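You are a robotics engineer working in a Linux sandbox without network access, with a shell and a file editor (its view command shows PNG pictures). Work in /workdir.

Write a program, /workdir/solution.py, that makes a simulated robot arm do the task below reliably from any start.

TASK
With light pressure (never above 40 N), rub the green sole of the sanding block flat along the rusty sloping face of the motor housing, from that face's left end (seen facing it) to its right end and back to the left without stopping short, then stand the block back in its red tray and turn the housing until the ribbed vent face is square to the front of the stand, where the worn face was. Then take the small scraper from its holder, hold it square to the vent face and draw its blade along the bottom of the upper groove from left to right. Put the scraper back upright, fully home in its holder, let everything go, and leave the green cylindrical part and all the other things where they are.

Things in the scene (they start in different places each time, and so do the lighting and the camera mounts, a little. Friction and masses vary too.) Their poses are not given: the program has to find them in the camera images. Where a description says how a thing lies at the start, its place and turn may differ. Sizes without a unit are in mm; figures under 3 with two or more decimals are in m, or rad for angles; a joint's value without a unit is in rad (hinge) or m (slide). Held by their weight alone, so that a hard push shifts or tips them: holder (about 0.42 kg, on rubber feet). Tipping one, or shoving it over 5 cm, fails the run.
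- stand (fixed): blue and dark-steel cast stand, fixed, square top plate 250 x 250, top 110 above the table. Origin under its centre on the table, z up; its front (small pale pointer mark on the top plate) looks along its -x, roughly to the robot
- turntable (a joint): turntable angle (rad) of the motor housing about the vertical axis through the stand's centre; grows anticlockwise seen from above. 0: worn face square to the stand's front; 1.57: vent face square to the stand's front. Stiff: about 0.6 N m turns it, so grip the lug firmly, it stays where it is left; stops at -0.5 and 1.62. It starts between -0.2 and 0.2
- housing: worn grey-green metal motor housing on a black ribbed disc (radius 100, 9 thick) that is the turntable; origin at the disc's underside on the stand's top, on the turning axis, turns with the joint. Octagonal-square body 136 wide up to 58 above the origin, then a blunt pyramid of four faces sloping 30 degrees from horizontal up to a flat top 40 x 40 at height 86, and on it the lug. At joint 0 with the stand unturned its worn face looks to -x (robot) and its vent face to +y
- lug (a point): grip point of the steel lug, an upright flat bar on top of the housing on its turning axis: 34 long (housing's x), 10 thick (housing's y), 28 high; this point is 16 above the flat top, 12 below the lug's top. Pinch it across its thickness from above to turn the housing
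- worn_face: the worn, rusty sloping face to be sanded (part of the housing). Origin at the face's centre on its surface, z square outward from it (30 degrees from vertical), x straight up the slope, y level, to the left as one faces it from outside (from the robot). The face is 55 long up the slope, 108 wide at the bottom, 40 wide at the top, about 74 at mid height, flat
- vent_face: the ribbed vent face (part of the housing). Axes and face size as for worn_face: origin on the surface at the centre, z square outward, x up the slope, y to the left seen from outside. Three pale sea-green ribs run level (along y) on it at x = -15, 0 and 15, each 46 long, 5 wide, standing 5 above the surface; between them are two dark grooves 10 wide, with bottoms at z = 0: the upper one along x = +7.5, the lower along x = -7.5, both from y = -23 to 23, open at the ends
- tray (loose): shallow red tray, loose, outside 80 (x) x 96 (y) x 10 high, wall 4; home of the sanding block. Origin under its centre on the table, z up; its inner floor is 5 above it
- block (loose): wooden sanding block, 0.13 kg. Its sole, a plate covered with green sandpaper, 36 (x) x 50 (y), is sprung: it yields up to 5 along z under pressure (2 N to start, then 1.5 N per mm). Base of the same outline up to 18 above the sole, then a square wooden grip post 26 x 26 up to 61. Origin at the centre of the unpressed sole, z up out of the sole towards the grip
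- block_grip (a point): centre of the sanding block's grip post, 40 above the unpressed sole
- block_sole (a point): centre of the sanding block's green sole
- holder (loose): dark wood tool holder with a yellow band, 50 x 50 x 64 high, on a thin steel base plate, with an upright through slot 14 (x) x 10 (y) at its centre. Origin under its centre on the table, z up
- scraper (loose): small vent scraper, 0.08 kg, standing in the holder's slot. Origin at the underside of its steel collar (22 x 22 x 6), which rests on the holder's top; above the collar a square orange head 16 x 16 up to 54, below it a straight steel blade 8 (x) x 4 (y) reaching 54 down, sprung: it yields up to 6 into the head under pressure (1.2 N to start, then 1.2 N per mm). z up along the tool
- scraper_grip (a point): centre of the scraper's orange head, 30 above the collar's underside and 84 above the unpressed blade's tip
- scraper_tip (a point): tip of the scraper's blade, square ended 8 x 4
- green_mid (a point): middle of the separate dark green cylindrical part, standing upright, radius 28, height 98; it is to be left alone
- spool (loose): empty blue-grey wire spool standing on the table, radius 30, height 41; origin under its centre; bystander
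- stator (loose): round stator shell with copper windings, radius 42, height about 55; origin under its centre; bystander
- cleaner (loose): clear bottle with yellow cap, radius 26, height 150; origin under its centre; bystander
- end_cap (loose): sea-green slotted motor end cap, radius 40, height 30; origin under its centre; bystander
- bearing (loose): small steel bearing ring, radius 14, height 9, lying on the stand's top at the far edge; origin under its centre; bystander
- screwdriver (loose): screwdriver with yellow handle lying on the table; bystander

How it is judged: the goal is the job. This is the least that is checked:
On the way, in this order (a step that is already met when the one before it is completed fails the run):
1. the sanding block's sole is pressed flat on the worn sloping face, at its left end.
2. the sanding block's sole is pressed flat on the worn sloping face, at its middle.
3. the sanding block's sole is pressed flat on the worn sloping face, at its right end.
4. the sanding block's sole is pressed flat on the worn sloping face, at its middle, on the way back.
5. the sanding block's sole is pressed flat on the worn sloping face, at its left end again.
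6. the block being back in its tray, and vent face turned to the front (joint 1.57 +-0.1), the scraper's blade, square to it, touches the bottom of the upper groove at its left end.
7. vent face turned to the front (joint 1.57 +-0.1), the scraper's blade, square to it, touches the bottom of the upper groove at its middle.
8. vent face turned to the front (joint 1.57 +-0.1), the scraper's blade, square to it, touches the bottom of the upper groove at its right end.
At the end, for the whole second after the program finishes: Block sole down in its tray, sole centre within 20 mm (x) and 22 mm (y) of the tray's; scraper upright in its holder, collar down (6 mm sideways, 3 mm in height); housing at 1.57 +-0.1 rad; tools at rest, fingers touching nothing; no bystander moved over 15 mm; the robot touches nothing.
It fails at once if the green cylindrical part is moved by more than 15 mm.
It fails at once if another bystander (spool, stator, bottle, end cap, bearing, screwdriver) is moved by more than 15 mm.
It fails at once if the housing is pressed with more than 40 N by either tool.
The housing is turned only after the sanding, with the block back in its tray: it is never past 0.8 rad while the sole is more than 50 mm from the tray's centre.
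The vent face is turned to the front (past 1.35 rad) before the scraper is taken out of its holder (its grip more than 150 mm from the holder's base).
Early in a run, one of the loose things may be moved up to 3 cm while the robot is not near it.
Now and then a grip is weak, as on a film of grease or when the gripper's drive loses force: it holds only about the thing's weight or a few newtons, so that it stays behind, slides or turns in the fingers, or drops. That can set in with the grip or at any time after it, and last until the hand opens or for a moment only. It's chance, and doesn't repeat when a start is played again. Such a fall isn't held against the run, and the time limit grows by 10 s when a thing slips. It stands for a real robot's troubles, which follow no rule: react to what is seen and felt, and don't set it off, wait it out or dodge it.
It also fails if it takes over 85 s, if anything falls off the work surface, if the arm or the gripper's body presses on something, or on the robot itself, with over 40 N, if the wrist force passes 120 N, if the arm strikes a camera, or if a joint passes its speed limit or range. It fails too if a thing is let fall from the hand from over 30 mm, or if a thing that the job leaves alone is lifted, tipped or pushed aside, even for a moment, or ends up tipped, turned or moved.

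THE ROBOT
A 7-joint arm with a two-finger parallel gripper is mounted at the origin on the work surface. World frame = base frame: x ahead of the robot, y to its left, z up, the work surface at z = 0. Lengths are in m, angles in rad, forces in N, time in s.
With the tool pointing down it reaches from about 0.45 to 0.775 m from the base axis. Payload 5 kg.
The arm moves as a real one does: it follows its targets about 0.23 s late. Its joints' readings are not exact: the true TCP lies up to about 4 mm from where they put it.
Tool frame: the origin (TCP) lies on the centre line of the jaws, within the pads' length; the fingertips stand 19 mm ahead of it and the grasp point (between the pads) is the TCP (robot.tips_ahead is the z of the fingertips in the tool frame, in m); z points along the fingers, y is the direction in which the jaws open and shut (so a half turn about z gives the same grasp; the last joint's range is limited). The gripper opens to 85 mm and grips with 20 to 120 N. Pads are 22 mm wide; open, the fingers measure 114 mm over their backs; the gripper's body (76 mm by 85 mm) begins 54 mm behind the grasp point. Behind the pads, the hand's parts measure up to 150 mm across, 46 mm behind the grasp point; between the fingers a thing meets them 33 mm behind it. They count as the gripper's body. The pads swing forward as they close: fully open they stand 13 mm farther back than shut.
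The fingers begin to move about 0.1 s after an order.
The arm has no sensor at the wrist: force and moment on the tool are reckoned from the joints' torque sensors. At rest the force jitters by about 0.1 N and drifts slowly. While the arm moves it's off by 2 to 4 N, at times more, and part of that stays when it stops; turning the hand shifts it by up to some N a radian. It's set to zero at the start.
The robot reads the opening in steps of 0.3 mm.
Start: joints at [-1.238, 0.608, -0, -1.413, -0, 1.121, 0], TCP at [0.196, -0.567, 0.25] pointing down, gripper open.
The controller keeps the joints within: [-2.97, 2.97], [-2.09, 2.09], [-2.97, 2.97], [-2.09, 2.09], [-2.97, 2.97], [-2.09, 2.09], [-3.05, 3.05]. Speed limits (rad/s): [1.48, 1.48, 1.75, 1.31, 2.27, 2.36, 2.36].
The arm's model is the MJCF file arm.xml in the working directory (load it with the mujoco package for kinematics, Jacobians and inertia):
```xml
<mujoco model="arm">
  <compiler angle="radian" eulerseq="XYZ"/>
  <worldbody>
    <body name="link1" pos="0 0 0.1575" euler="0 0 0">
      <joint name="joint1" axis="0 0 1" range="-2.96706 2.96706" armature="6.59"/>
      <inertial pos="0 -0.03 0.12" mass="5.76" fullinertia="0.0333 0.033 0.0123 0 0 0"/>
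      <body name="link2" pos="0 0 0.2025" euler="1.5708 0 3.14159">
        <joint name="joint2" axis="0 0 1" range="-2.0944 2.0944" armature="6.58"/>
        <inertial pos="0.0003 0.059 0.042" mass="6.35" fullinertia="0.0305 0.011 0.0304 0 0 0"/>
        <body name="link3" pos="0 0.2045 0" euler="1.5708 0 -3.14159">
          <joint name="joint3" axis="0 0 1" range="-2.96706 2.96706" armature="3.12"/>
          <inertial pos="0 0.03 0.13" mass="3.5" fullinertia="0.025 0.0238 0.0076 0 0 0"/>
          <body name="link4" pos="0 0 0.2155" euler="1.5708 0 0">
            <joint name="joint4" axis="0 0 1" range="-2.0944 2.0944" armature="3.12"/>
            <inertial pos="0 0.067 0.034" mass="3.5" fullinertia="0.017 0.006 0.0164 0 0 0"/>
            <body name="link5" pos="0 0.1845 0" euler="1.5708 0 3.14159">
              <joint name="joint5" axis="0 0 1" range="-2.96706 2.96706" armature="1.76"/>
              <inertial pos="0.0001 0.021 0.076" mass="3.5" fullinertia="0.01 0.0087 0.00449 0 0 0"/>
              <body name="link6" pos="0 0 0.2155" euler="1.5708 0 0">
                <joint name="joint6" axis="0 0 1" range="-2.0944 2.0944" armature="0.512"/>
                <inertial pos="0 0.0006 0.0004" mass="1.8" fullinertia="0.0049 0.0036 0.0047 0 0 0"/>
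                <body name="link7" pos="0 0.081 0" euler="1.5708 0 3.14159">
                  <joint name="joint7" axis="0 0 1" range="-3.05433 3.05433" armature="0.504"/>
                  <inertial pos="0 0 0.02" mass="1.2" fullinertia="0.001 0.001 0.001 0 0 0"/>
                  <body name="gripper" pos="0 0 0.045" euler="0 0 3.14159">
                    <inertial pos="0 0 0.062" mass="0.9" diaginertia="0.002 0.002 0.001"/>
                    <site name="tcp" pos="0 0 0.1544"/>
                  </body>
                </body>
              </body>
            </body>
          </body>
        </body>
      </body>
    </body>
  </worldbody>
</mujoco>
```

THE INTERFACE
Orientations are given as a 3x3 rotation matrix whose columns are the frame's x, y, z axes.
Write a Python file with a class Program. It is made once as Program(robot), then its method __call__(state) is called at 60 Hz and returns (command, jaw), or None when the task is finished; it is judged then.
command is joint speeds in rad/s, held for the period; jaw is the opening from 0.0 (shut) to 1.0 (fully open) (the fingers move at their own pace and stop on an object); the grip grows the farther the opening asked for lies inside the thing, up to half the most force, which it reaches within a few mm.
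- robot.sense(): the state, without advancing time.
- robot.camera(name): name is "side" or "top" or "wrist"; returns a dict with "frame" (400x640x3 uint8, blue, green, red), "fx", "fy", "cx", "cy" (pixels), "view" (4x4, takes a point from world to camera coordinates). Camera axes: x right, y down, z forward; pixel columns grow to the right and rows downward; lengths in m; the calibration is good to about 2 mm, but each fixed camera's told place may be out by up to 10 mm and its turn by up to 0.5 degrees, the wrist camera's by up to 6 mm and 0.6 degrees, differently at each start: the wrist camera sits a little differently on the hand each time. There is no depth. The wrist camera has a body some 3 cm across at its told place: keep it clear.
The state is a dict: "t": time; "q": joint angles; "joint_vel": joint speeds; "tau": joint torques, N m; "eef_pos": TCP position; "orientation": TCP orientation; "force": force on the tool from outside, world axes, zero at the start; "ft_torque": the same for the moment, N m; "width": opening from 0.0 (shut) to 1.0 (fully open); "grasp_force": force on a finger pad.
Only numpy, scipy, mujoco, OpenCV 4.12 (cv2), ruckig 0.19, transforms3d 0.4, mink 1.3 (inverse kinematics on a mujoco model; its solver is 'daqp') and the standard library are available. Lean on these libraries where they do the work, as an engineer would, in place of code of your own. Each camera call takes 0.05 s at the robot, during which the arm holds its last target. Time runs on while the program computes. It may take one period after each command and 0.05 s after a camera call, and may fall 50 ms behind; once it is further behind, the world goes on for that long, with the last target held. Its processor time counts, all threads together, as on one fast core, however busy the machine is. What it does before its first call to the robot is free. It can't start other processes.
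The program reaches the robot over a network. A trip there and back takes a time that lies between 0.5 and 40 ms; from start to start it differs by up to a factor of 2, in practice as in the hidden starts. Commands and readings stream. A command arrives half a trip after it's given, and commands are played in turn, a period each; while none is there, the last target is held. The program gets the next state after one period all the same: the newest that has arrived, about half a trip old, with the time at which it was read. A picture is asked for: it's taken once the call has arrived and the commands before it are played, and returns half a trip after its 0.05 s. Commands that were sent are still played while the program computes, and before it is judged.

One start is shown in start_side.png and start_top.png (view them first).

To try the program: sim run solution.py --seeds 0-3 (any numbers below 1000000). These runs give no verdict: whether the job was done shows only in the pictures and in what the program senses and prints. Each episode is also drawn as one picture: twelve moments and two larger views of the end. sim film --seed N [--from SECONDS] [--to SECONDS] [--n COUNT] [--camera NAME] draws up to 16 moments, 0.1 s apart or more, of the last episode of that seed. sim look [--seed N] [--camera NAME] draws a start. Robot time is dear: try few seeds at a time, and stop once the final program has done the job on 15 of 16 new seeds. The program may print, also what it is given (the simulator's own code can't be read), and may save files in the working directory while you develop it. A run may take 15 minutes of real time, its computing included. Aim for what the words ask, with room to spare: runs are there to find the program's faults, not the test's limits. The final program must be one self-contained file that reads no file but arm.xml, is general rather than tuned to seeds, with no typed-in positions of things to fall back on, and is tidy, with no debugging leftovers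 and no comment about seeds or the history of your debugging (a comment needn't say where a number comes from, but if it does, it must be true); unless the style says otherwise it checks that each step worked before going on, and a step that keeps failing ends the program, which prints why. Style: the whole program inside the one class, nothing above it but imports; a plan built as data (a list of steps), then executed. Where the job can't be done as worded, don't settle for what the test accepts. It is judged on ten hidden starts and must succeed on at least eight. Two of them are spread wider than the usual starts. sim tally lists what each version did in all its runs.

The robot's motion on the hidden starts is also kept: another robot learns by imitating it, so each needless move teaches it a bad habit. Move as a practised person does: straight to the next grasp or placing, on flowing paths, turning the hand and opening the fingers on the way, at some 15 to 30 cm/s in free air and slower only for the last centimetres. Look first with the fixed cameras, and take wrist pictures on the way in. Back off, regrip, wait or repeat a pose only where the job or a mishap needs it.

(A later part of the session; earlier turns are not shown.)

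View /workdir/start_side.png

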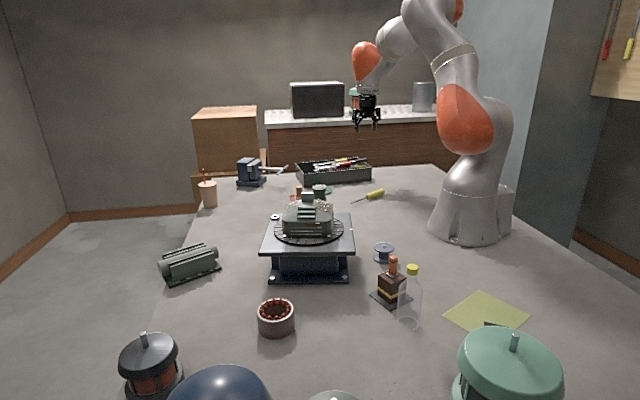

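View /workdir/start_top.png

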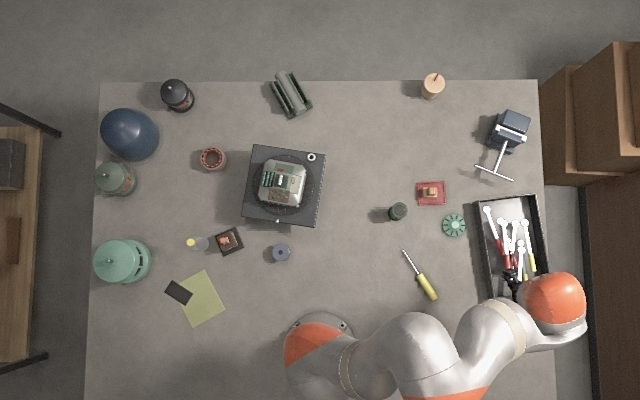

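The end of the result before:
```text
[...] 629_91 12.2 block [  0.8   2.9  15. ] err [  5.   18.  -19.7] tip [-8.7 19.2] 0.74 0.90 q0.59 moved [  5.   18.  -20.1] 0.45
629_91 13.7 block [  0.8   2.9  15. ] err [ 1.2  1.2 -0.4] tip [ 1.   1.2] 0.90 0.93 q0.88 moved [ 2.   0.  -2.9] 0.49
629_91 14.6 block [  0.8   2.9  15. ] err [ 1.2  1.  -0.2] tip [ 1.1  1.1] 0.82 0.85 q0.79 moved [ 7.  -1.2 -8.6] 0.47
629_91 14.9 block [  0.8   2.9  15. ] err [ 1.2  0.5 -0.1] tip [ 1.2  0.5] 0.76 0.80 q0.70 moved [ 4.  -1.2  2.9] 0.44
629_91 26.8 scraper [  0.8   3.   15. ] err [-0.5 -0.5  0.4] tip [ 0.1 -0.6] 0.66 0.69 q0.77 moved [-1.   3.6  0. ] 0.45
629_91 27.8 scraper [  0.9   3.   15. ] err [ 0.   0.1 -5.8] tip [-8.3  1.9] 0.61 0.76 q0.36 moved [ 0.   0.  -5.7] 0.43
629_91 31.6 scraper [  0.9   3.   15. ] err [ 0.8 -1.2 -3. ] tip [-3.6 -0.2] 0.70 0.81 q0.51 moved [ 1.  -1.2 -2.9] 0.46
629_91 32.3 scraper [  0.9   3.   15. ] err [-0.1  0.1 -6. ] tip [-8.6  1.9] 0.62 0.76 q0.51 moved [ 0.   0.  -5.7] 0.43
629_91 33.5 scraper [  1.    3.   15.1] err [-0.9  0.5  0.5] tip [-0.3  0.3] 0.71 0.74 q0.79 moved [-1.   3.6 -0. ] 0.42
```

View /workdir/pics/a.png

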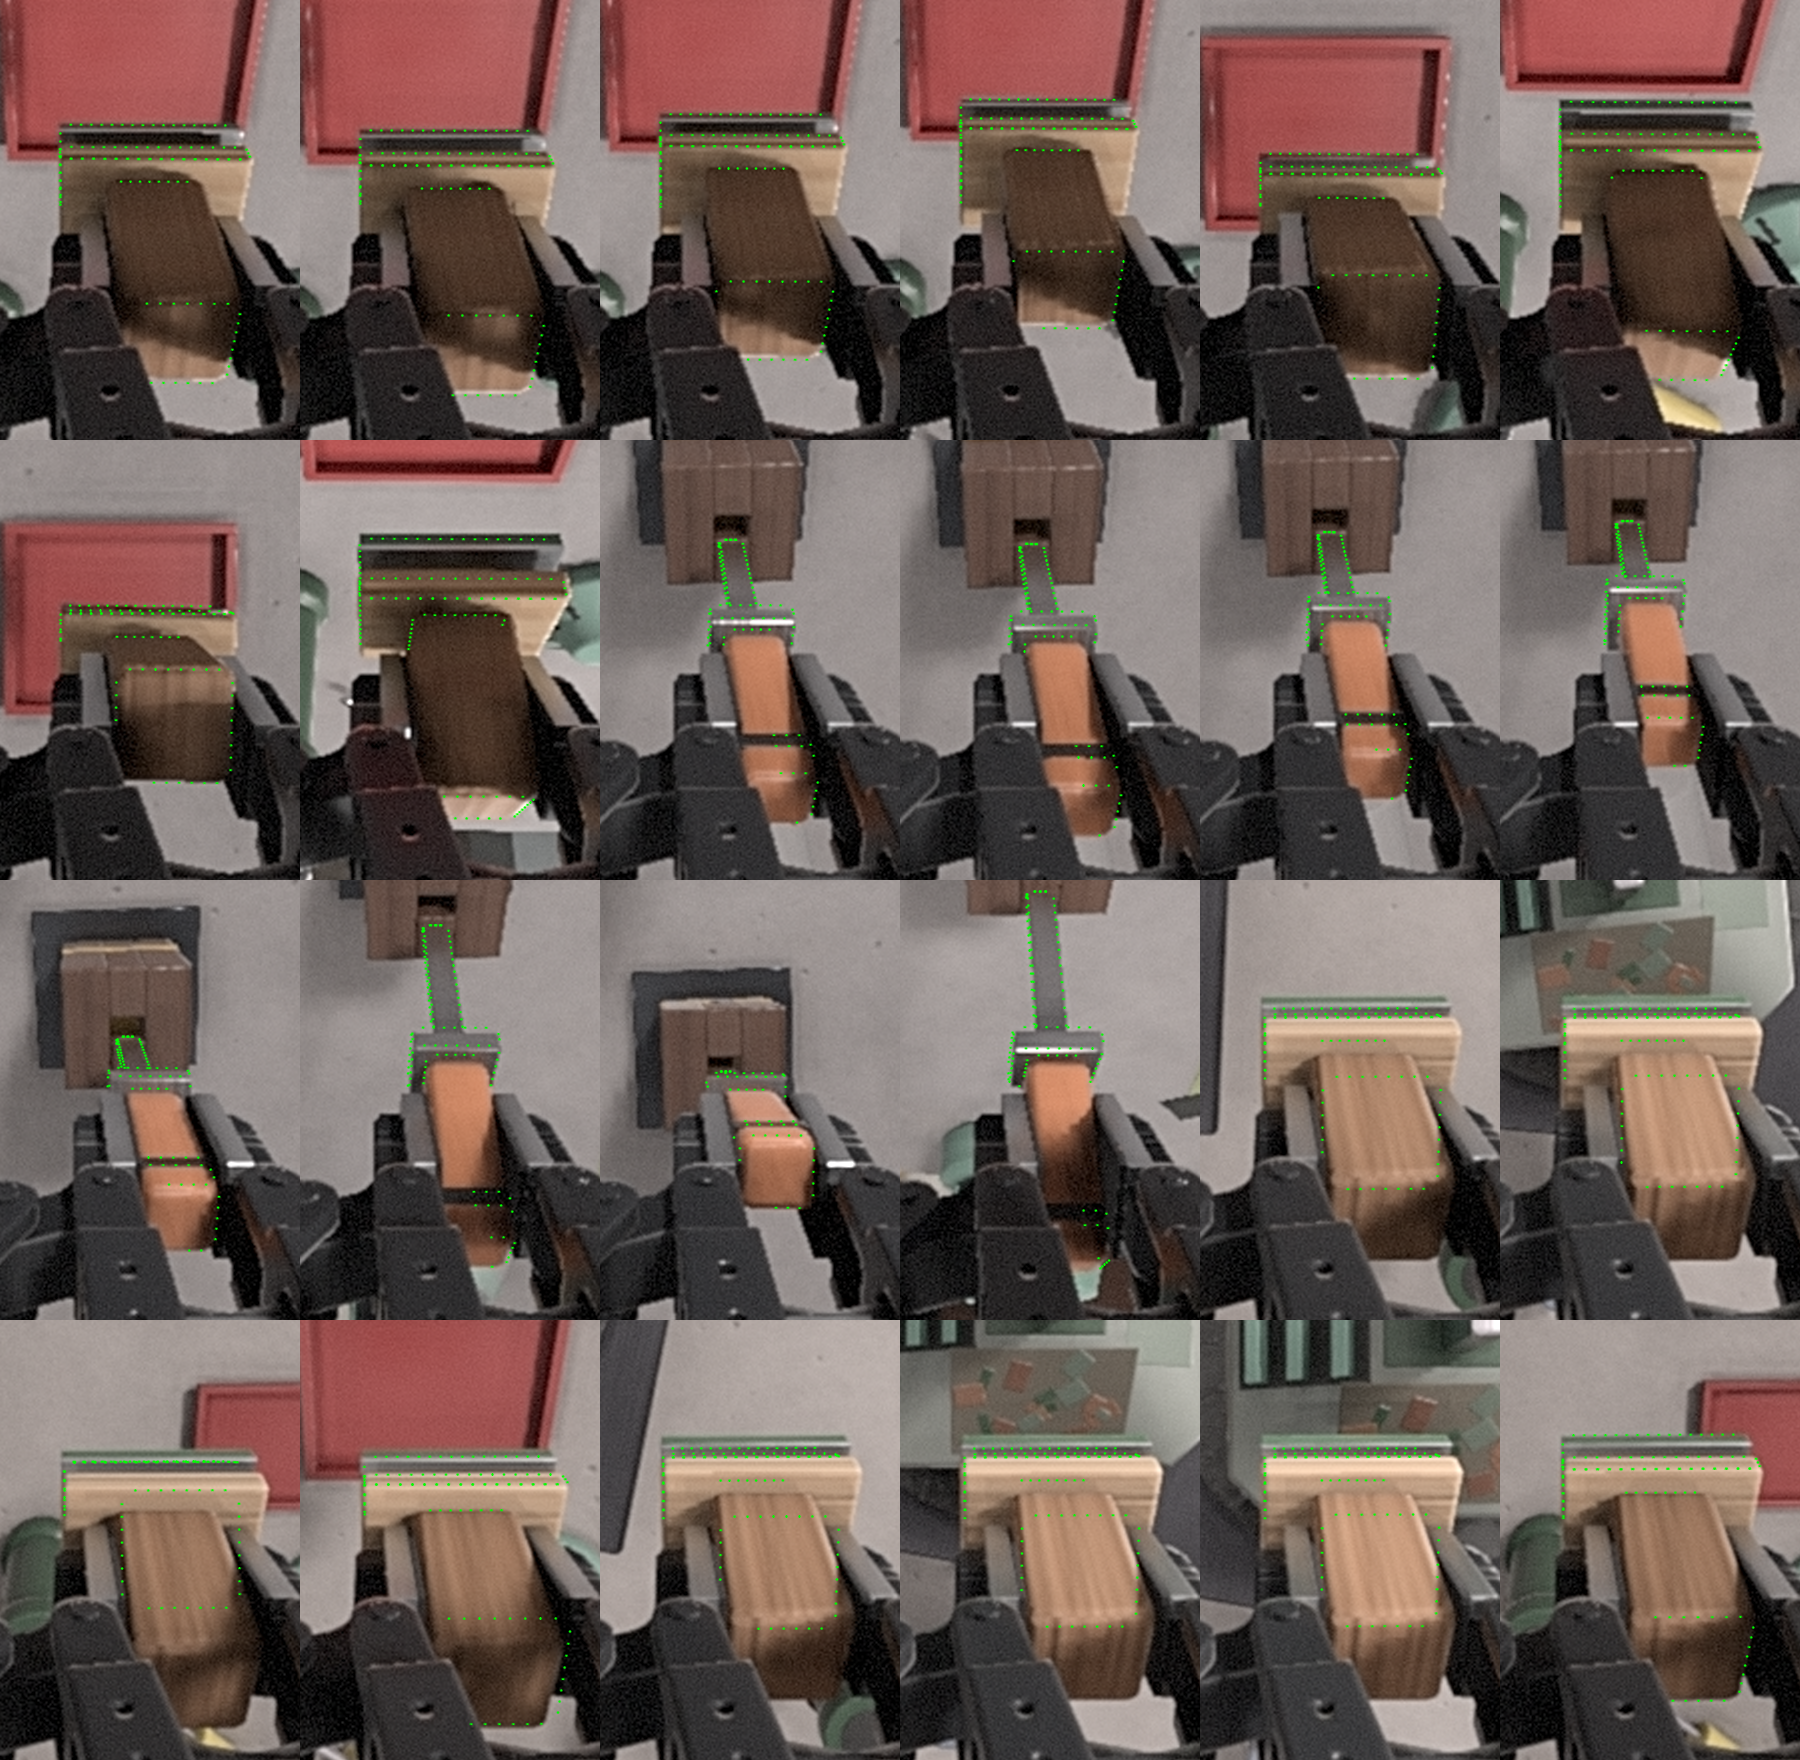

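```bash
cd /workdir; cat > dev/t12.py <<'E'
import sys,glob; sys.path[:0]=['.','dev']
from solution import *; import pickle
np.set_printoptions(precision=2,suppress=True,linewidth=200,sign=' ')
s=Program(None); rows=[]
def rb(hx,z0,z1,r): return np.vstack([s.box(hx,0,z0+r,z1-r),s.box(hx-r,0,z0,z1),s.box(hx-.3*r,0,z0+.3*r,z1-.3*r)])
SOL={'block':np.vstack([s.rect(17.8,0,-28.4),rb(13,-20,21,3)]),'scraper':np.vstack([s.rect(7.3,0,-24),rb(8,-20,24,2)])}
for name in ('block','scraper'):
 for fn in ['data/g_1.pkl']+sorted(glob.glob('data/r_*.pkl')):
  D=pickle.load(open(fn,'rb')); out=[]
  f=D['pics'][0]['frame'].astype(float); white=np.median(np.log(f[:230:4,::4]+10).reshape(-1,3),0)
  for p in D['pics']:
    n,g,q=p['grip']
    if n!=name or p['step']=='seated' or p['t']>70: continue
    uv=s.project(p,s.apply(p['hand']@g,SOL[name])); v0,v1=uv[:,1].min(),uv[:,1].max()
    ax=s.project(p,s.apply(p['hand']@g,np.array([[.008,0,-.024],[0,0,.024]]))); v=np.arange(130,380); u=np.interp(v,ax[:,1],ax[:,0]+[0,5])
    st=cv2.remap(np.float32(p['frame']),np.float32(u[:,None]+np.arange(-8,9)),np.float32(v[:,None]+np.zeros(17)),1).mean(1); l=np.log(st+10)-white
    red,yel=l[:,2]-l[:,1],l[:,1]-l[:,0]
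    L=np.minimum((red+yel)/.26,yel/.12) if name=='block' else np.minimum((red+yel)/.6,yel/.2)
    e=np.clip(L,0,1)-.5; C=np.r_[0,np.cumsum(e)]; b=np.argmax(C-np.minimum.accumulate(C)); a=np.argmin(C[:b+1])
    out.append(f'{v[0]+a-.5-v0:.0f}/{v[0]+b-.5-v1:.0f}')
    k=int(v0-130); im=np.hstack([np.uint8(st)[:,None].repeat(8,1),np.uint8(np.clip(L,0,1)*255)[:,None,None].repeat(4,1).repeat(3,2)]); im[k,10:]=(0,0,255); im[int(v1-130),10:]=(0,0,255); rows.append(im)
  print(name,fn[7:-4],*out)
h=len(rows)//2+1; rows+=[rows[0]*0]*2
cv2.imwrite('pics/a.png',cv2.resize(np.vstack([np.hstack(rows[:h]),np.hstack(rows[h:2*h])]),None,fx=2,fy=3,interpolation=0))
E
python dev/t12.py
```

View /workdir/pics/a.png

```text
block 1 -7/-1 -4/-1 -6/-2 -4/-1 -1/-1 -6/27 -2/-0 -14/-2
block 561_-93 -4/-4 -2/-2 -2/-2 -3/-2 -6/24
block 571_-55 -2/-3 -1/-2 -1/-2 -2/-3 -3/-1
block 612_-6 -0/-5 -2/-4 -2/-3 0/-4 0/-4 0/-3
block 612_-70 -0/-4 0/-3 0/-3 0/-3 0/-4
block 627_-4 3/-0 2/-1 9/21 9/13 2/-0 1/-1 1/-1 1/-1 1/-1
block 629_91 -5/-4 -4/-4 -5/-4 -5/-4 -7/-5 -12/-4
block 635_-84 -0/-2 -1/-2 -1/-1 -1/-2 -2/-1
block 669_89 1/-1 2/-1 1/-1 -2/5 -2/-1
scraper 1 2/-0 1/1 2/-0 1/0 1/0 2/-0 2/0 0/-3
scraper 561_-93 4/-0 4/-0 4/-0 3/-2 4/-21
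scraper 571_-55 -0/-2 -1/-3 0/-2 -1/-3 0/-2
scraper 612_-6 4/-5 3/-5 4/-5 3/-14 3/-15 4/-7 3/-6 4/-6 3/-16 3/-16 4/-16 4/-16 4/-15 4/-15 4/-14 5/-6 4/-5 4/-5
scraper 612_-70 4/-1 4/-21 4/-21 5/-2 4/-2
scraper 627_-4 2/-4 -0/-4 -2/-3 2/-4 1/-3
scraper 629_91 2/-22 2/-3 1/-3 2/-3 3/-17
scraper 635_-84 4/-1 1/-1 -0/-4 3/-1 3/-18
scraper 669_89 4/-0 3/-0 2/0 3/-1 4/-19
```

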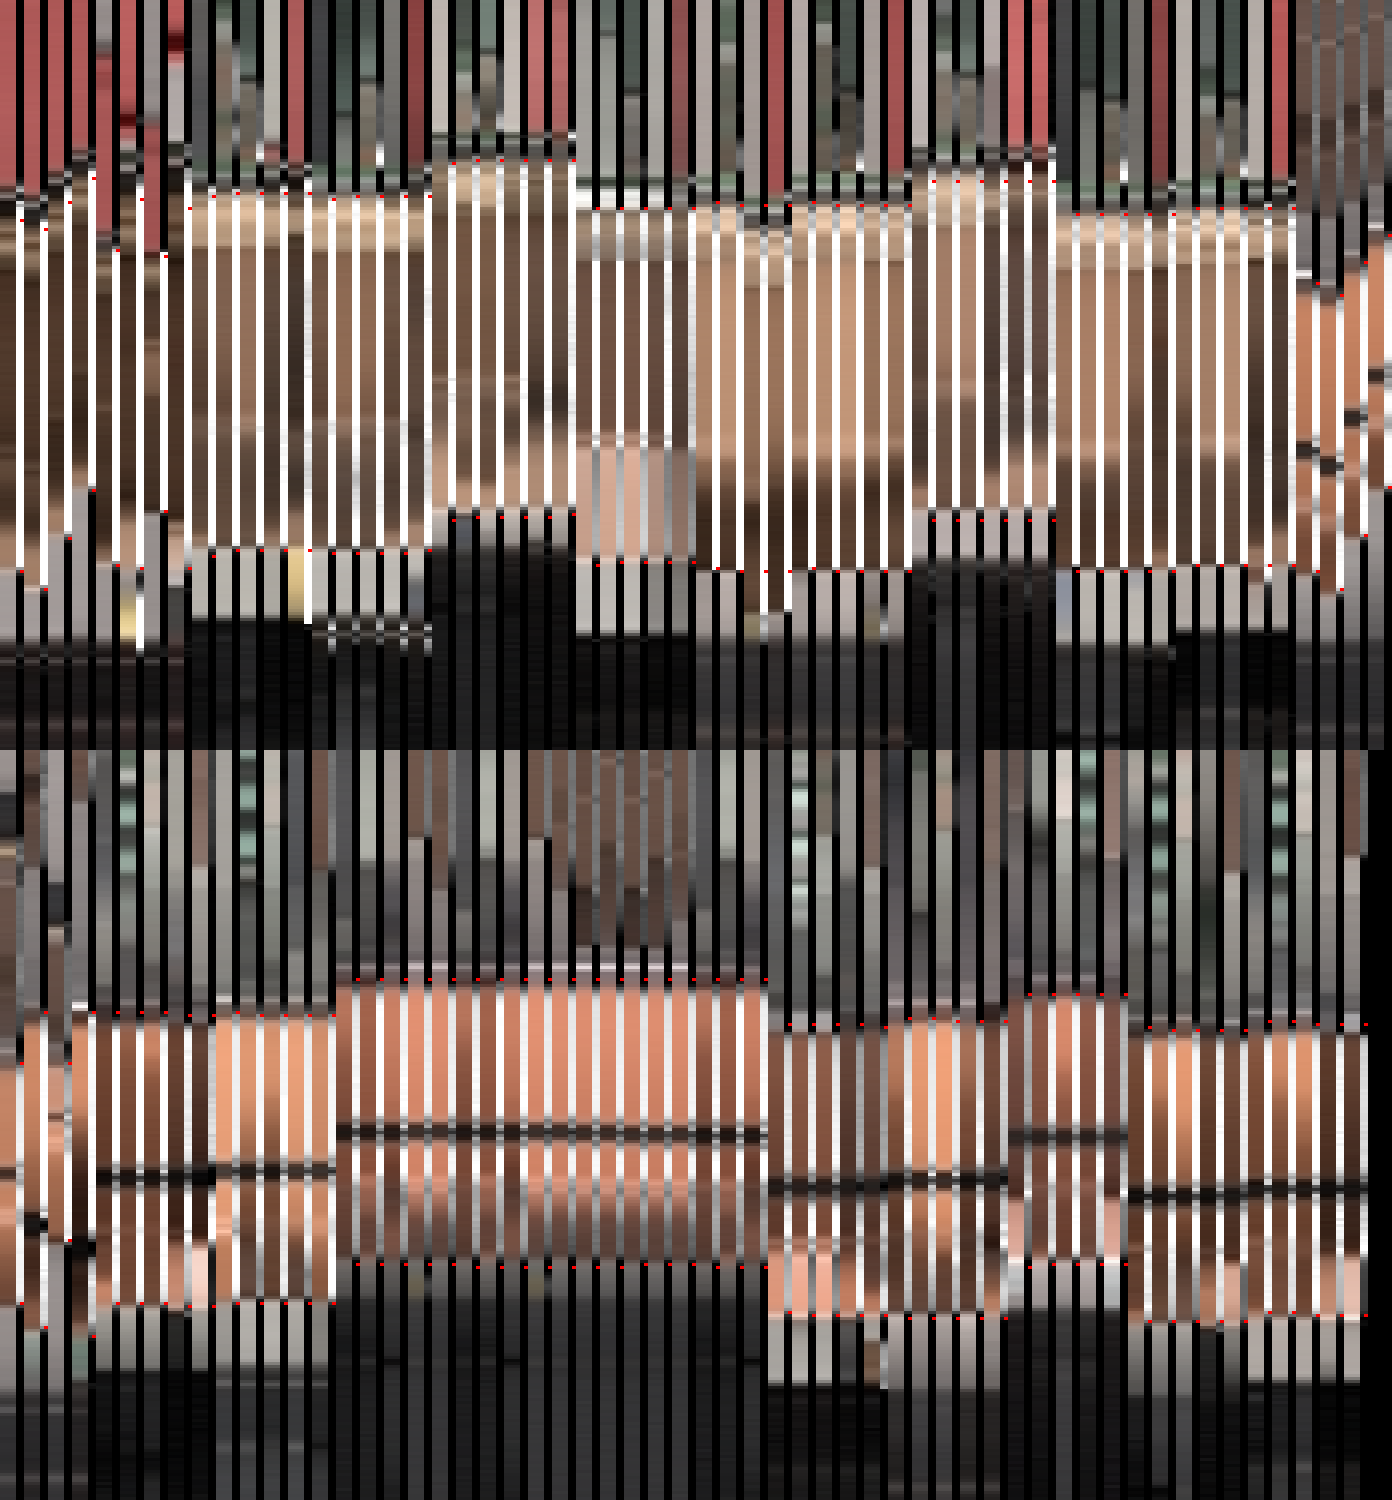

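```bash
cd /workdir; python - <<'E'
import sys; sys.path.insert(0,'dev')
from ed import Ed
e=Ed()
e.between("    def see_grip(","    def slipped(",'''    def see_grip(self, pic):
        """Check how the tool sits in the hand, and measure it anew if it has moved: it can slide and pitch."""
        hand, shape = pic["hand"], self.shapes[self.held]
        points, layers, weights = self.grip_marks()
        low, high = np.array([270, 40]), np.array([470, 390])
        maps = yield from self.evidence(pic, shape, low, high)
        warmth = self.tints(pic)[low[1]:high[1], low[0]:high[0], :2].sum(axis=2)
        change = cv2.Sobel(cv2.GaussianBlur(warmth, (0, 0), 2.5, sigmaY=1.2), -1, 0, 1, scale=1 / 8)
        change = change * np.abs(change) / (change ** 2 + 0.025 ** 2)
        maps = np.concatenate([maps, [change]])

        def best_near(grip, counts, strides):
            xs, zs, pitches = (centre + stride * np.arange(-count, count + 1) for centre, count, stride
                               in zip((grip[0, 3], grip[2, 3], self.pitch(grip)), counts, strides))
            shifts, found = np.stack(np.meshgrid(xs, 0, zs), axis=-1).reshape(-1, 3), []
            for pitch in pitches[pitches > -0.3]:
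                pixels = self.project(pic, self.apply(hand, self.apply(self.gripped(0, 0, pitch), points) + shifts[:, None]))
                u, v = (np.clip(pixels + 0.5, low, high - 1).astype(int) - low).T
                scores = weights @ maps[layers[:, None], v, u] - 8 * np.abs(shifts[:, 0] - self.grip[0, 3])
                found.append((scores.max(), self.gripped(*shifts[scores.argmax(), ::2], pitch)))
                yield
            return max(found, key=lambda match: match[0])

        score, grip = yield from best_near(self.grip, (3, 2, 1), (0.0005, 0.0006, 0.01))
        moved = yield from best_near(self.grip, (8, 16, 22), (0.001, 0.0013, 0.03))
        moved = yield from best_near(moved[1], (3, 3, 4), (0.0004, 0.0005, 0.008))
        self.DBG = score, moved[0], grip, moved[1], 0
        if moved[0] > score + 0.15:
            score, self.grip = moved
        pic["screens"].append((shape.hulls, hand @ self.grip @ self.quarter))
        return True

    def grip_marks(self):
        """Points on the held tool's camera side, the map each is read from, and its weight."""
        upright, level, colour, warming = 0, 4, 8, 9
        if self.held == "block":
            a, b = np.abs(self.quarter[:2, :2]) @ (17.8, 24.6)
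            lines = [((a, -14, -28.4), (a, 14, -28.4), warming, 0.2), ((-12, 0, 20.2), (-12, 8, 20.2), warming, -0.2),
                     ((a, -20, -40), (a, 20, -40), level, 0.1), ((11.3, -7, -22), (11.3, 7, -22), level, 0.1),
                     ((a - 2, -b, -24), (a - 12, -b, -24), upright, 0.05), ((a - 2, b, -24), (a - 12, b, -24), upright, 0.1),
                     ((a, 0, -26), (12, 0, -22), colour, 0.15), ((12, 3, 20), (-10, 3, 21), colour, 0.1),
                     ((a, 0, -32), (a, 0, -40), colour, -0.15)]
        else:
            a, b = np.abs(self.quarter[:2, :2]) @ (4, 2)
            lines = [((x, -2, z), (x, 4, z), warming, sign * 0.14)
                     for x, z, sign in ((7.4, -23.6, 1), (8, 13, -1), (8, 15.8, 1), (-7.6, 23.3, -1))]
            lines += [((a, -0.7 * b, -84), (a, 0.7 * b, -84), level, 0.1), ((11, -9, -30), (11, 9, -30), level, 0.05),
                      ((8, 0, -21), (8, 0, 10), colour, 0.15), ((11, 0, -25), (11, 0, -30), colour, -0.1)]
            lines += [((a, y, z0), (a, y, z1), upright, weight) for y in (-b, b)
                      for z0, z1, weight in ((-83, -70, 0.1), (-100, -87, -0.08))]
        starts, ends, layers, weights = map(np.array, zip(*lines))
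        return np.linspace(starts, ends, 5, axis=1).reshape(-1, 3) / 1000, np.repeat(layers, 5), np.repeat(weights, 5) / 5

''')
e.between('''            "held block"''','''            "scraper": self''','')
e.between('''            "held scraper"''','''            # the hand's outer''','')
e.between("        groups = [(self.apply(pose, shape.points[seen])","    def refine(",'''        spots = self.apply(pose, shape.paint)
        spots = spots[self.visible(pic, spots, [(shape.hulls, pose)])]
        return (np.vstack([self.apply(pose, shape.points[seen]), spots]), np.r_[directions, np.full(len(spots), 8)],
                np.repeat([1 / seen.sum(), 0.5 / max(len(spots), 1)], [seen.sum(), len(spots)]))

''')
e.r("paint=(), bare=()","paint=np.zeros((0, 3))"); e.r(", bare=bare","")
e.save()
e=Ed('dev/t11.py')
e.r("s.shapes['held '+name]","s.shapes[name]")
e.r("    ok=s.complete","    if 'r_' in fn: g=G.setdefault((fn,name,round(sum(n[0]<p['t'] and n[1][:4]=='take' for n in D['notes']))),g); s.grip=g\n    ok=s.complete"); e.r("ims=[]","ims=[]; G={}")
e.r("""'err',vec(s.grip)-vec(g),'tip',tip(name,s.grip)-tip(name,g),f'{a:.2f} {b:.2f} q{qq:.2f}','moved',vec(g2)-vec(g),""","""f'{a:.2f} {b:.2f}','MOVED' if b>a+.15 else '     ','near',vec(g1)-vec(g),'free',vec(g2)-vec(g),'tip',tip(name,g2)-tip(name,g),""")
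e.save()
E
OMP_NUM_THREADS=1 python dev/t11.py b data/g_1.pkl data/r_{5,62,63,66,612_-70}*.pkl;OMP_NUM_THREADS=1 python dev/t11.py s data/g_1.pkl data/r_{5,62,63,66,612_-70}*.pkl
```

```text
1 5.4 block [  0.8   2.9  15. ] 0.64 0.67       near [ 1.5  0.1  0.6] free [-0.2 14.2 -6.5] tip [-4.6 15.1] 0.21
1 8.8 block [  0.   0.  15.] 0.68 0.70       near [ 0.8  1.8  0. ] free [ 3.4 -3.  -3.3] tip [ 1.2 -2.5] 0.2
1 12.2 block [  2.3   8.7  15. ] 0.41 0.67 MOVED near [-0.  -4.5 -0.6] free [ 3.5 -3.1 -3.1] tip [ 1.4 -2.6] 0.21
1 15.7 block [  4.7  17.4  15. ] 0.26 0.69 MOVED near [ -4.4 -13.2  -0.6] free [ 1.1  0.4 -0.4] tip [ 0.8  0.5] 0.19
1 19.4 block [ 0.  3. -0.] 0.43 0.68 MOVED near [  1.8   1.2  15.6] free [ 2.8 -3.1 -3.4] tip [ 0.4 -3.2] 0.18
1 23.6 block [  1.5   2.6  30. ] 0.44 0.70 MOVED near [  0.8  -0.2 -14.4] free [ 2.7 -3.2  4.7] tip [ 5.5 -5. ] 0.18
1 27.9 block [  2.3   7.8 -12. ] 0.24 0.62 MOVED near [-1.  -3.6 26.4] free [-0.1  2.5  0.8] tip [ 0.4  2.6] 0.18
1 32.5 block [-0.7  3.7 42. ] 0.41 0.70 MOVED near [  1.5   0.5 -27.6] free [  0.7  13.3 -10.1] tip [-5.  17.5] 0.18
561_-93 5.2 block [  0.8   2.9  15. ] 0.64 0.65       near [ 1.5  0.6 -0.6] free [ 2.   0.  -2.2] tip [ 0.5  0.4] 0.2
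561_-93 5.6 block [  0.8   2.9  15. ] 0.60 0.66       near [ 1.5  0.6 -0.6] free [  6.8  -7.5 -11.2] tip [-0.9 -6.2] 0.19
561_-93 11.9 block [  0.8   2.9  15. ] 0.55 0.64       near [ 1.   1.2 -0.6] free [ 5.6 -5.5 -9.9] tip [-1.2 -4.3] 0.19
561_-93 13.1 block [  0.8   2.9  15. ] 0.67 0.71       near [ 1.5  0.6 -0.6] free [ 4.6 -4.2 -4.7] tip [ 1.4 -3.5] 0.2
561_-93 14.0 block [  0.8   2.9  15. ] 0.45 0.59       near [ 0.  -1.2  0.6] free [ 0.  12.5 -1.3] tip [-0.9 12.7] 0.2
571_-55 7.4 block [  0.8   2.9  15. ] 0.69 0.75       near [ 0.5  1.2 -0.6] free [  5.   -5.2 -10.3] tip [-2.1 -4. ] 0.17
571_-55 7.8 block [  0.8   2.9  15. ] 0.65 0.70       near [ 0.5  1.2 -0.6] free [ 4.6 -5.2 -9.9] tip [-2.2 -4. ] 0.18
571_-55 13.2 block [  0.8   2.9  15. ] 0.65 0.73       near [ 0.5  0.6 -0.6] free [ 4.6 -5.2 -9.9] tip [-2.2 -4. ] 0.18
571_-55 14.3 block [  0.8   2.9  15. ] 0.71 0.74       near [ 0.5  1.2 -0.6] free [  5.2  -5.4 -10. ] tip [-1.6 -4.2] 0.2
571_-55 15.1 block [  0.8   2.9  15. ] 0.70 0.72       near [ 1.   0.6 -0.6] free [ 3.4 -3.1 -6.9] tip [-1.3 -2.1] 0.18
627_-4 5.5 block [  0.8   2.9  15. ] 0.56 0.59       near [ 0.   0.  -0.6] free [ 1.8 -2.4 -4.2] tip [-1.1 -1.7] 0.19
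627_-4 6.1 block [  0.8   2.9  15. ] 0.49 0.56       near [ 0.   0.  -0.6] free [  4.8  -6.7 -12.1] tip [-3.6 -5.4] 0.19
627_-4 12.2 block [  0.8   2.9  15. ] 0.34 0.61 MOVED near [-1.5 -1.2 -0.6] free [  0.2   8.9 -18.1] tip [-12.3  10.2] 0.22
627_-4 13.1 block [  0.8   2.9  15. ] 0.31 0.63 MOVED near [-1.5 -1.2 -0.6] free [  2.  -10.9 -10.8] tip [-5.4 -9.6] 0.21
627_-4 19.0 block [  0.8   2.9  15. ] 0.57 0.61       near [ 0.5  0.  -0.6] free [ 3.  -3.9 -5.2] tip [-0.5 -3.1] 0.21
627_-4 19.6 block [  0.8   2.9  15. ] 0.50 0.55       near [ 0.5  0.  -0.6] free [ 3.  -3.9 -5.2] tip [-0.5 -3.1] 0.2
627_-4 25.1 block [  0.8   2.9  15. ] 0.48 0.54       near [ 0.5  0.  -0.6] free [  2.8  22.3 -22.2] tip [-12.6  23.3] 0.2
627_-4 26.6 block [  0.8   2.9  15. ] 0.60 0.63       near [ 0.   0.6 -0.6] free [ 3.  -3.9 -5.2] tip [-0.5 -3.1] 0.18
627_-4 27.5 block [  0.8   2.9  15. ] 0.61 0.65       near [ 0.   0.  -0.6] free [ 2.2 -2.4 -6.9] tip [-2.5 -1.4] 0.2
629_91 6.0 block [  0.8   2.9  15. ] 0.67 0.67       near [ 1.5  1.2 -0.6] free [ 1.8  1.1 -1.4] tip [ 0.9  1.3] 0.18
629_91 6.7 block [  0.8   2.9  15. ] 0.55 0.59       near [ 1.5  1.2  0. ] free [ 6.  -6.2 -8.1] tip [ 0.4 -5.1] 0.2
629_91 12.2 block [  0.8   2.9  15. ] 0.52 0.55       near [ 1.5  1.2  0. ] free [ 5.4 -4.4 -7.8] tip [ 0.1 -3.4] 0.2
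629_91 13.7 block [  0.8   2.9  15. ] 0.63 0.64       near [ 1.5  1.2 -0.6] free [ 3.8 -2.9 -3.3] tip [ 1.5 -2.4] 0.2
629_91 14.6 block [  0.8   2.9  15. ] 0.41 0.61 MOVED near [ 0.5  0.6 -0.6] free [  0.    2.9  13.9] tip [ 9.  -0.7] 0.19
629_91 14.9 block [  0.8   2.9  15. ] 0.37 0.61 MOVED near [ 0.5  0.6 -0.6] free [  0.4   2.9  14.6] tip [ 9.8 -0.9] 0.17
635_-84 7.3 block [  0.8   2.9  15. ] 0.60 0.66       near [ 0.   1.2 -0.6] free [ 4.  -4.2 -9.1] tip [-2.2 -3.1] 0.18
635_-84 7.6 block [  0.8   2.9  15. ] 0.56 0.61       near [ 0.   1.2 -0.6] free [ 4.  -4.7 -9.1] tip [-2.2 -3.6] 0.18
635_-84 14.2 block [  0.8   2.9  15. ] 0.51 0.57       near [ 0.   1.2 -0.6] free [  3.2  22.3 -23.1] tip [-12.8  23.3] 0.18
635_-84 15.2 block [  0.8   2.9  15. ] 0.63 0.70       near [ 0.   1.2 -0.6] free [ 4.  -4.2 -9.1] tip [-2.2 -3.1] 0.24
635_-84 16.1 block [  0.8   2.9  15. ] 0.67 0.68       near [ 0.5  1.2 -0.6] free [ 3.2 -3.4 -4.7] tip [ 0.  -2.7] 0.21
669_89 6.2 block [  0.8   2.9  15. ] 0.72 0.72       near [-0.5  1.2 -0.6] free [ 0.   0.8 -1.6] tip [-1.1  1.1] 0.17
669_89 6.9 block [  0.8   2.9  15. ] 0.61 0.66       near [ 0.   0.6 -0.6] free [  4.2  -5.5 -11.1] tip [-3.4 -4.2] 0.22
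669_89 12.4 block [  0.8   2.9  15. ] 0.57 0.62       near [ 0.   0.6 -0.6] free [  4.6  -6.  -10.7] tip [-2.7 -4.8] 0.22
669_89 14.0 block [  0.8   2.9  15. ] 0.66 0.68       near [ 0.5  1.2  0. ] free [ 0.2  1.5 -0.8] tip [-0.3  1.6] 0.22
669_89 14.9 block [  0.8   2.9  15. ] 0.68 0.68       near [ 0.   1.2  0.6] free [ 2.  -1.8 -3.6] tip [-0.4 -1.2] 0.27
612_-70 7.6 block [  0.8   2.9  15. ] 0.69 0.75       near [ 0.5  1.2 -0.6] free [  5.   -5.2 -10.3] tip [-2.1 -4. ] 0.29
612_-70 7.9 block [  0.8   2.9  15. ] 0.68 0.76       near [ 0.5  1.2 -0.6] free [ 4.2 -3.7 -9.4] tip [-2.2 -2.5] 0.29
612_-70 14.3 block [  0.8   2.9  15. ] 0.65 0.74       near [ 0.5  1.2 -0.6] free [  4.2  -3.7 -10.3] tip [-2.9 -2.5] 0.29
612_-70 15.4 block [  0.8   2.9  15. ] 0.68 0.73       near [ 0.5  1.2 -0.6] free [  5.   -5.2 -10.3] tip [-2.1 -4. ] 0.28
612_-70 16.3 block [  0.8   2.9  15. ] 0.63 0.67       near [ 0.5  1.2 -0.6] free [ 3.6 -2.9 -7.7] tip [-1.7 -1.9] 0.29
1 40.8 scraper [  0.8   2.9  15. ] 0.62 0.62       near [-1.   0.1  0. ] free [-1.   0.6  1.8] tip [ 1.6 -0.1] 0.38
1 44.1 scraper [  0.   0.  15.] 0.55 0.62       near [-0.7  1.8  0.6] free [ 1.  -2.5  0.5] tip [ 1.7 -2.7] 0.24
1 47.6 scraper [  2.3   8.7  15. ] 0.29 0.65 MOVED near [-0.  -4.5 -0.6] free [-1.1  1.9  0.8] tip [ 0.   1.6] 0.23
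1 51.0 scraper [  4.7  17.4  15. ] 0.17 0.59 MOVED near [ -2.4 -13.2  -0.6] free [-2.1  5.4  1.8] tip [ 0.5  4.7] 0.24
1 54.8 scraper [ 0.  3. -0.] 0.32 0.58 MOVED near [  2.3   1.2  15.6] free [ 0.8 -9.6  6.9] tip [ 10.9 -10.2] 0.24
1 58.8 scraper [  1.5   2.6  30. ] 0.26 0.64 MOVED near [  0.8  -0.8 -14.4] free [ 0.1 -0.1  2.3] tip [ 3.  -1.9] 0.25
1 63.0 scraper [  2.3   7.8 -12. ] 0.09 0.44 MOVED near [-0.  -4.2 27.6] free [-4.3  8.4  4.7] tip [ 2.4  9.5] 0.25
1 67.3 scraper [-0.7  3.7 42. ] 0.29 0.67 MOVED near [  1.5  -1.3 -27.6] free [ 1.5 -3.3 -4.2] tip [-3.3  0.6] 0.24
561_-93 27.1 scraper [  0.8   3.   15. ] 0.63 0.63       near [-1.   0.6 -0.6] free [-1.   0.  -1.7] tip [-3.4  0.6] 0.23
561_-93 27.5 scraper [  0.8   3.   15. ] 0.63 0.63       near [-1.   0.6 -0.6] free [-1.4  1.5  0.1] tip [-1.2  1.5] 0.23
561_-93 30.9 scraper [  0.8   3.   15. ] 0.61 0.61       near [-1.   0.6 -0.6] free [-1.6  1.6 -0.5] tip [-2.2  1.8] 0.23
561_-93 32.0 scraper [  0.8   3.   15. ] 0.67 0.70       near [-1.   0.  -0.6] free [ 1.  -3.9 -3.9] tip [-4.6 -2.6] 0.23
561_-93 32.7 scraper [  0.8   3.   15. ] 0.75 0.75       near [-1.   0.  -0.6] free [-0.8  0.2 -0.8] tip [-1.9  0.5] 0.23
571_-55 28.4 scraper [  0.8   3.   15. ] 0.74 0.74       near [ 0.   0.  -0.6] free [ 1.  -1.3 -1.7] tip [-1.4 -0.7] 0.25
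571_-55 29.1 scraper [  0.8   3.   15. ] 0.66 0.66       near [ 0.   1.2  0. ] free [ 0.   0.8  0. ] tip [ 0.   0.8] 0.24
571_-55 32.6 scraper [  0.8   3.   15. ] 0.67 0.68       near [ 0.   0.6 -0.6] free [ 0.6  0.2 -1.7] tip [-1.8  0.8] 0.24
571_-55 33.3 scraper [  0.8   3.   15. ] 0.72 0.73       near [ 0.   0.6 -0.6] free [ 0.2  1.1 -0.9] tip [-1.1  1.4] 0.23
571_-55 34.4 scraper [  0.8   3.   15. ] 0.71 0.71       near [ 0.   0.6 -0.6] free [ 0.2  0.2 -0.8] tip [-0.9  0.5] 0.23
627_-4 40.4 scraper [  0.8   3.   15. ] 0.71 0.71       near [ 0.   1.2 -0.6] free [-0.6  2.4 -0.5] tip [-1.2  2.6] 0.24
627_-4 40.8 scraper [  0.8   3.   15. ] 0.59 0.59       near [ 0.  0.  0.] free [ 0.  0.  0.] tip [ 0.  0.] 0.23
627_-4 44.2 scraper [  0.8   3.   15. ] 0.53 0.55       near [ 1.  0.  0.] free [-1.   1.3 -3.4] tip [-5.9  2.5] 0.23
627_-4 45.3 scraper [  0.8   3.   15. ] 0.71 0.72       near [ 0.   1.2 -0.6] free [-1.   3.4  0. ] tip [-1.   3.4] 0.33
627_-4 46.1 scraper [  0.8   3.   15. ] 0.54 0.55       near [ 1.5  0.   0.6] free [ 1.6  0.5  1.7] tip [ 4.  -0.2] 0.33
629_91 26.8 scraper [  0.8   3.   15. ] 0.65 0.65       near [ 0.   1.2 -0.6] free [-0.6  2.9 -0.5] tip [-1.2  3.1] 0.33
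629_91 27.8 scraper [  0.8   3.   15. ] 0.61 0.61       near [ 0.   0.6 -0.6] free [ 0.   0.5 -0.8] tip [-1.1  0.8] 0.33
629_91 31.6 scraper [  0.8   3.   15. ] 0.67 0.67       near [ 0.   1.2 -0.6] free [ 0.8 -0.2 -0.9] tip [-0.5  0.1] 0.33
629_91 32.3 scraper [  0.8   3.   15. ] 0.61 0.62       near [ 0.   1.2  0. ] free [-0.4  1.3 -0.5] tip [-1.   1.5] 0.33
629_91 33.5 scraper [  0.8   3.   15. ] 0.69 0.68       near [ 0.   1.2 -0.6] free [-0.6  2.9 -0.5] tip [-1.2  3.1] 0.33
635_-84 28.8 scraper [  0.9   3.   15. ] 0.67 0.67       near [-1.   0.6  0. ] free [-0.8  0.3 -0.5] tip [-1.4  0.5] 0.34
635_-84 29.3 scraper [  0.9   3.   15. ] 0.61 0.62       near [-0.5  0.   0. ] free [ 0.  -1.3 -0.5] tip [-0.6 -1.1] 0.33
635_-84 33.5 scraper [  0.9   3.   15. ] 0.58 0.58       near [-0.5  0.  -0.6] free [-1.   1.3 -0.5] tip [-1.6  1.5] 0.33
635_-84 34.8 scraper [  0.9   3.   15. ] 0.67 0.67       near [-1.   0.6  0. ] free [ 0.  -1.3 -0.9] tip [-1.3 -1. ] 0.33
635_-84 35.7 scraper [  0.9   3.   15. ] 0.75 0.76       near [-0.5  0.  -0.6] free [-1.2  1.1 -0.5] tip [-1.8  1.3] 0.23
669_89 28.4 scraper [  0.9   3.   15. ] 0.65 0.68       near [-0.5 -1.2 -0.6] free [-0.4 -2.6 -3.6] tip [-5.5 -1.4] 0.26
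669_89 28.7 scraper [  0.9   3.   15. ] 0.70 0.69       near [-0.5  0.   0.6] free [-2.2  2.4  1.3] tip [-0.4  1.9] 0.26
669_89 32.8 scraper [  0.9   3.   15. ] 0.67 0.68       near [-0.5 -0.6 -0.6] free [-0.2 -1.  -1.4] tip [-2.2 -0.5] 0.27
669_89 34.2 scraper [  0.9   3.   15. ] 0.80 0.80       near [-0.5 -0.6 -0.6] free [-1.2  1.1 -0.5] tip [-1.8  1.3] 0.26
669_89 34.9 scraper [  0.9   3.   15. ] 0.73 0.74       near [-0.5  0.  -0.6] free [-1.6  1.6  0. ] tip [-1.6  1.6] 0.25
612_-70 29.6 scraper [  0.9   3.   15. ] 0.70 0.70       near [ 0.  -1.2 -0.6] free [-0.6  0.  -0.5] tip [-1.2  0.2] 0.26
612_-70 29.9 scraper [  0.9   3.   15. ] 0.74 0.73       near [-1.   0.6  0. ] free [-1.  0.  0.] tip [-1.  0.] 0.23
612_-70 33.4 scraper [  0.9   3.   15. ] 0.77 0.77       near [-1.  0.  0.] free [-1.  0.  0.] tip [-1.  0.] 0.25
612_-70 34.6 scraper [  0.9   3.   15. ] 0.65 0.65       near [ 0.  -1.2 -0.6] free [-0.4 -0.3 -0.3] tip [-0.9 -0.2] 0.25
612_-70 35.2 scraper [  0.9   3.   15. ] 0.75 0.75       near [-0.5  0.6 -0.6] free [-0.4  0.5 -0.5] tip [-1.   0.7] 0.24
```

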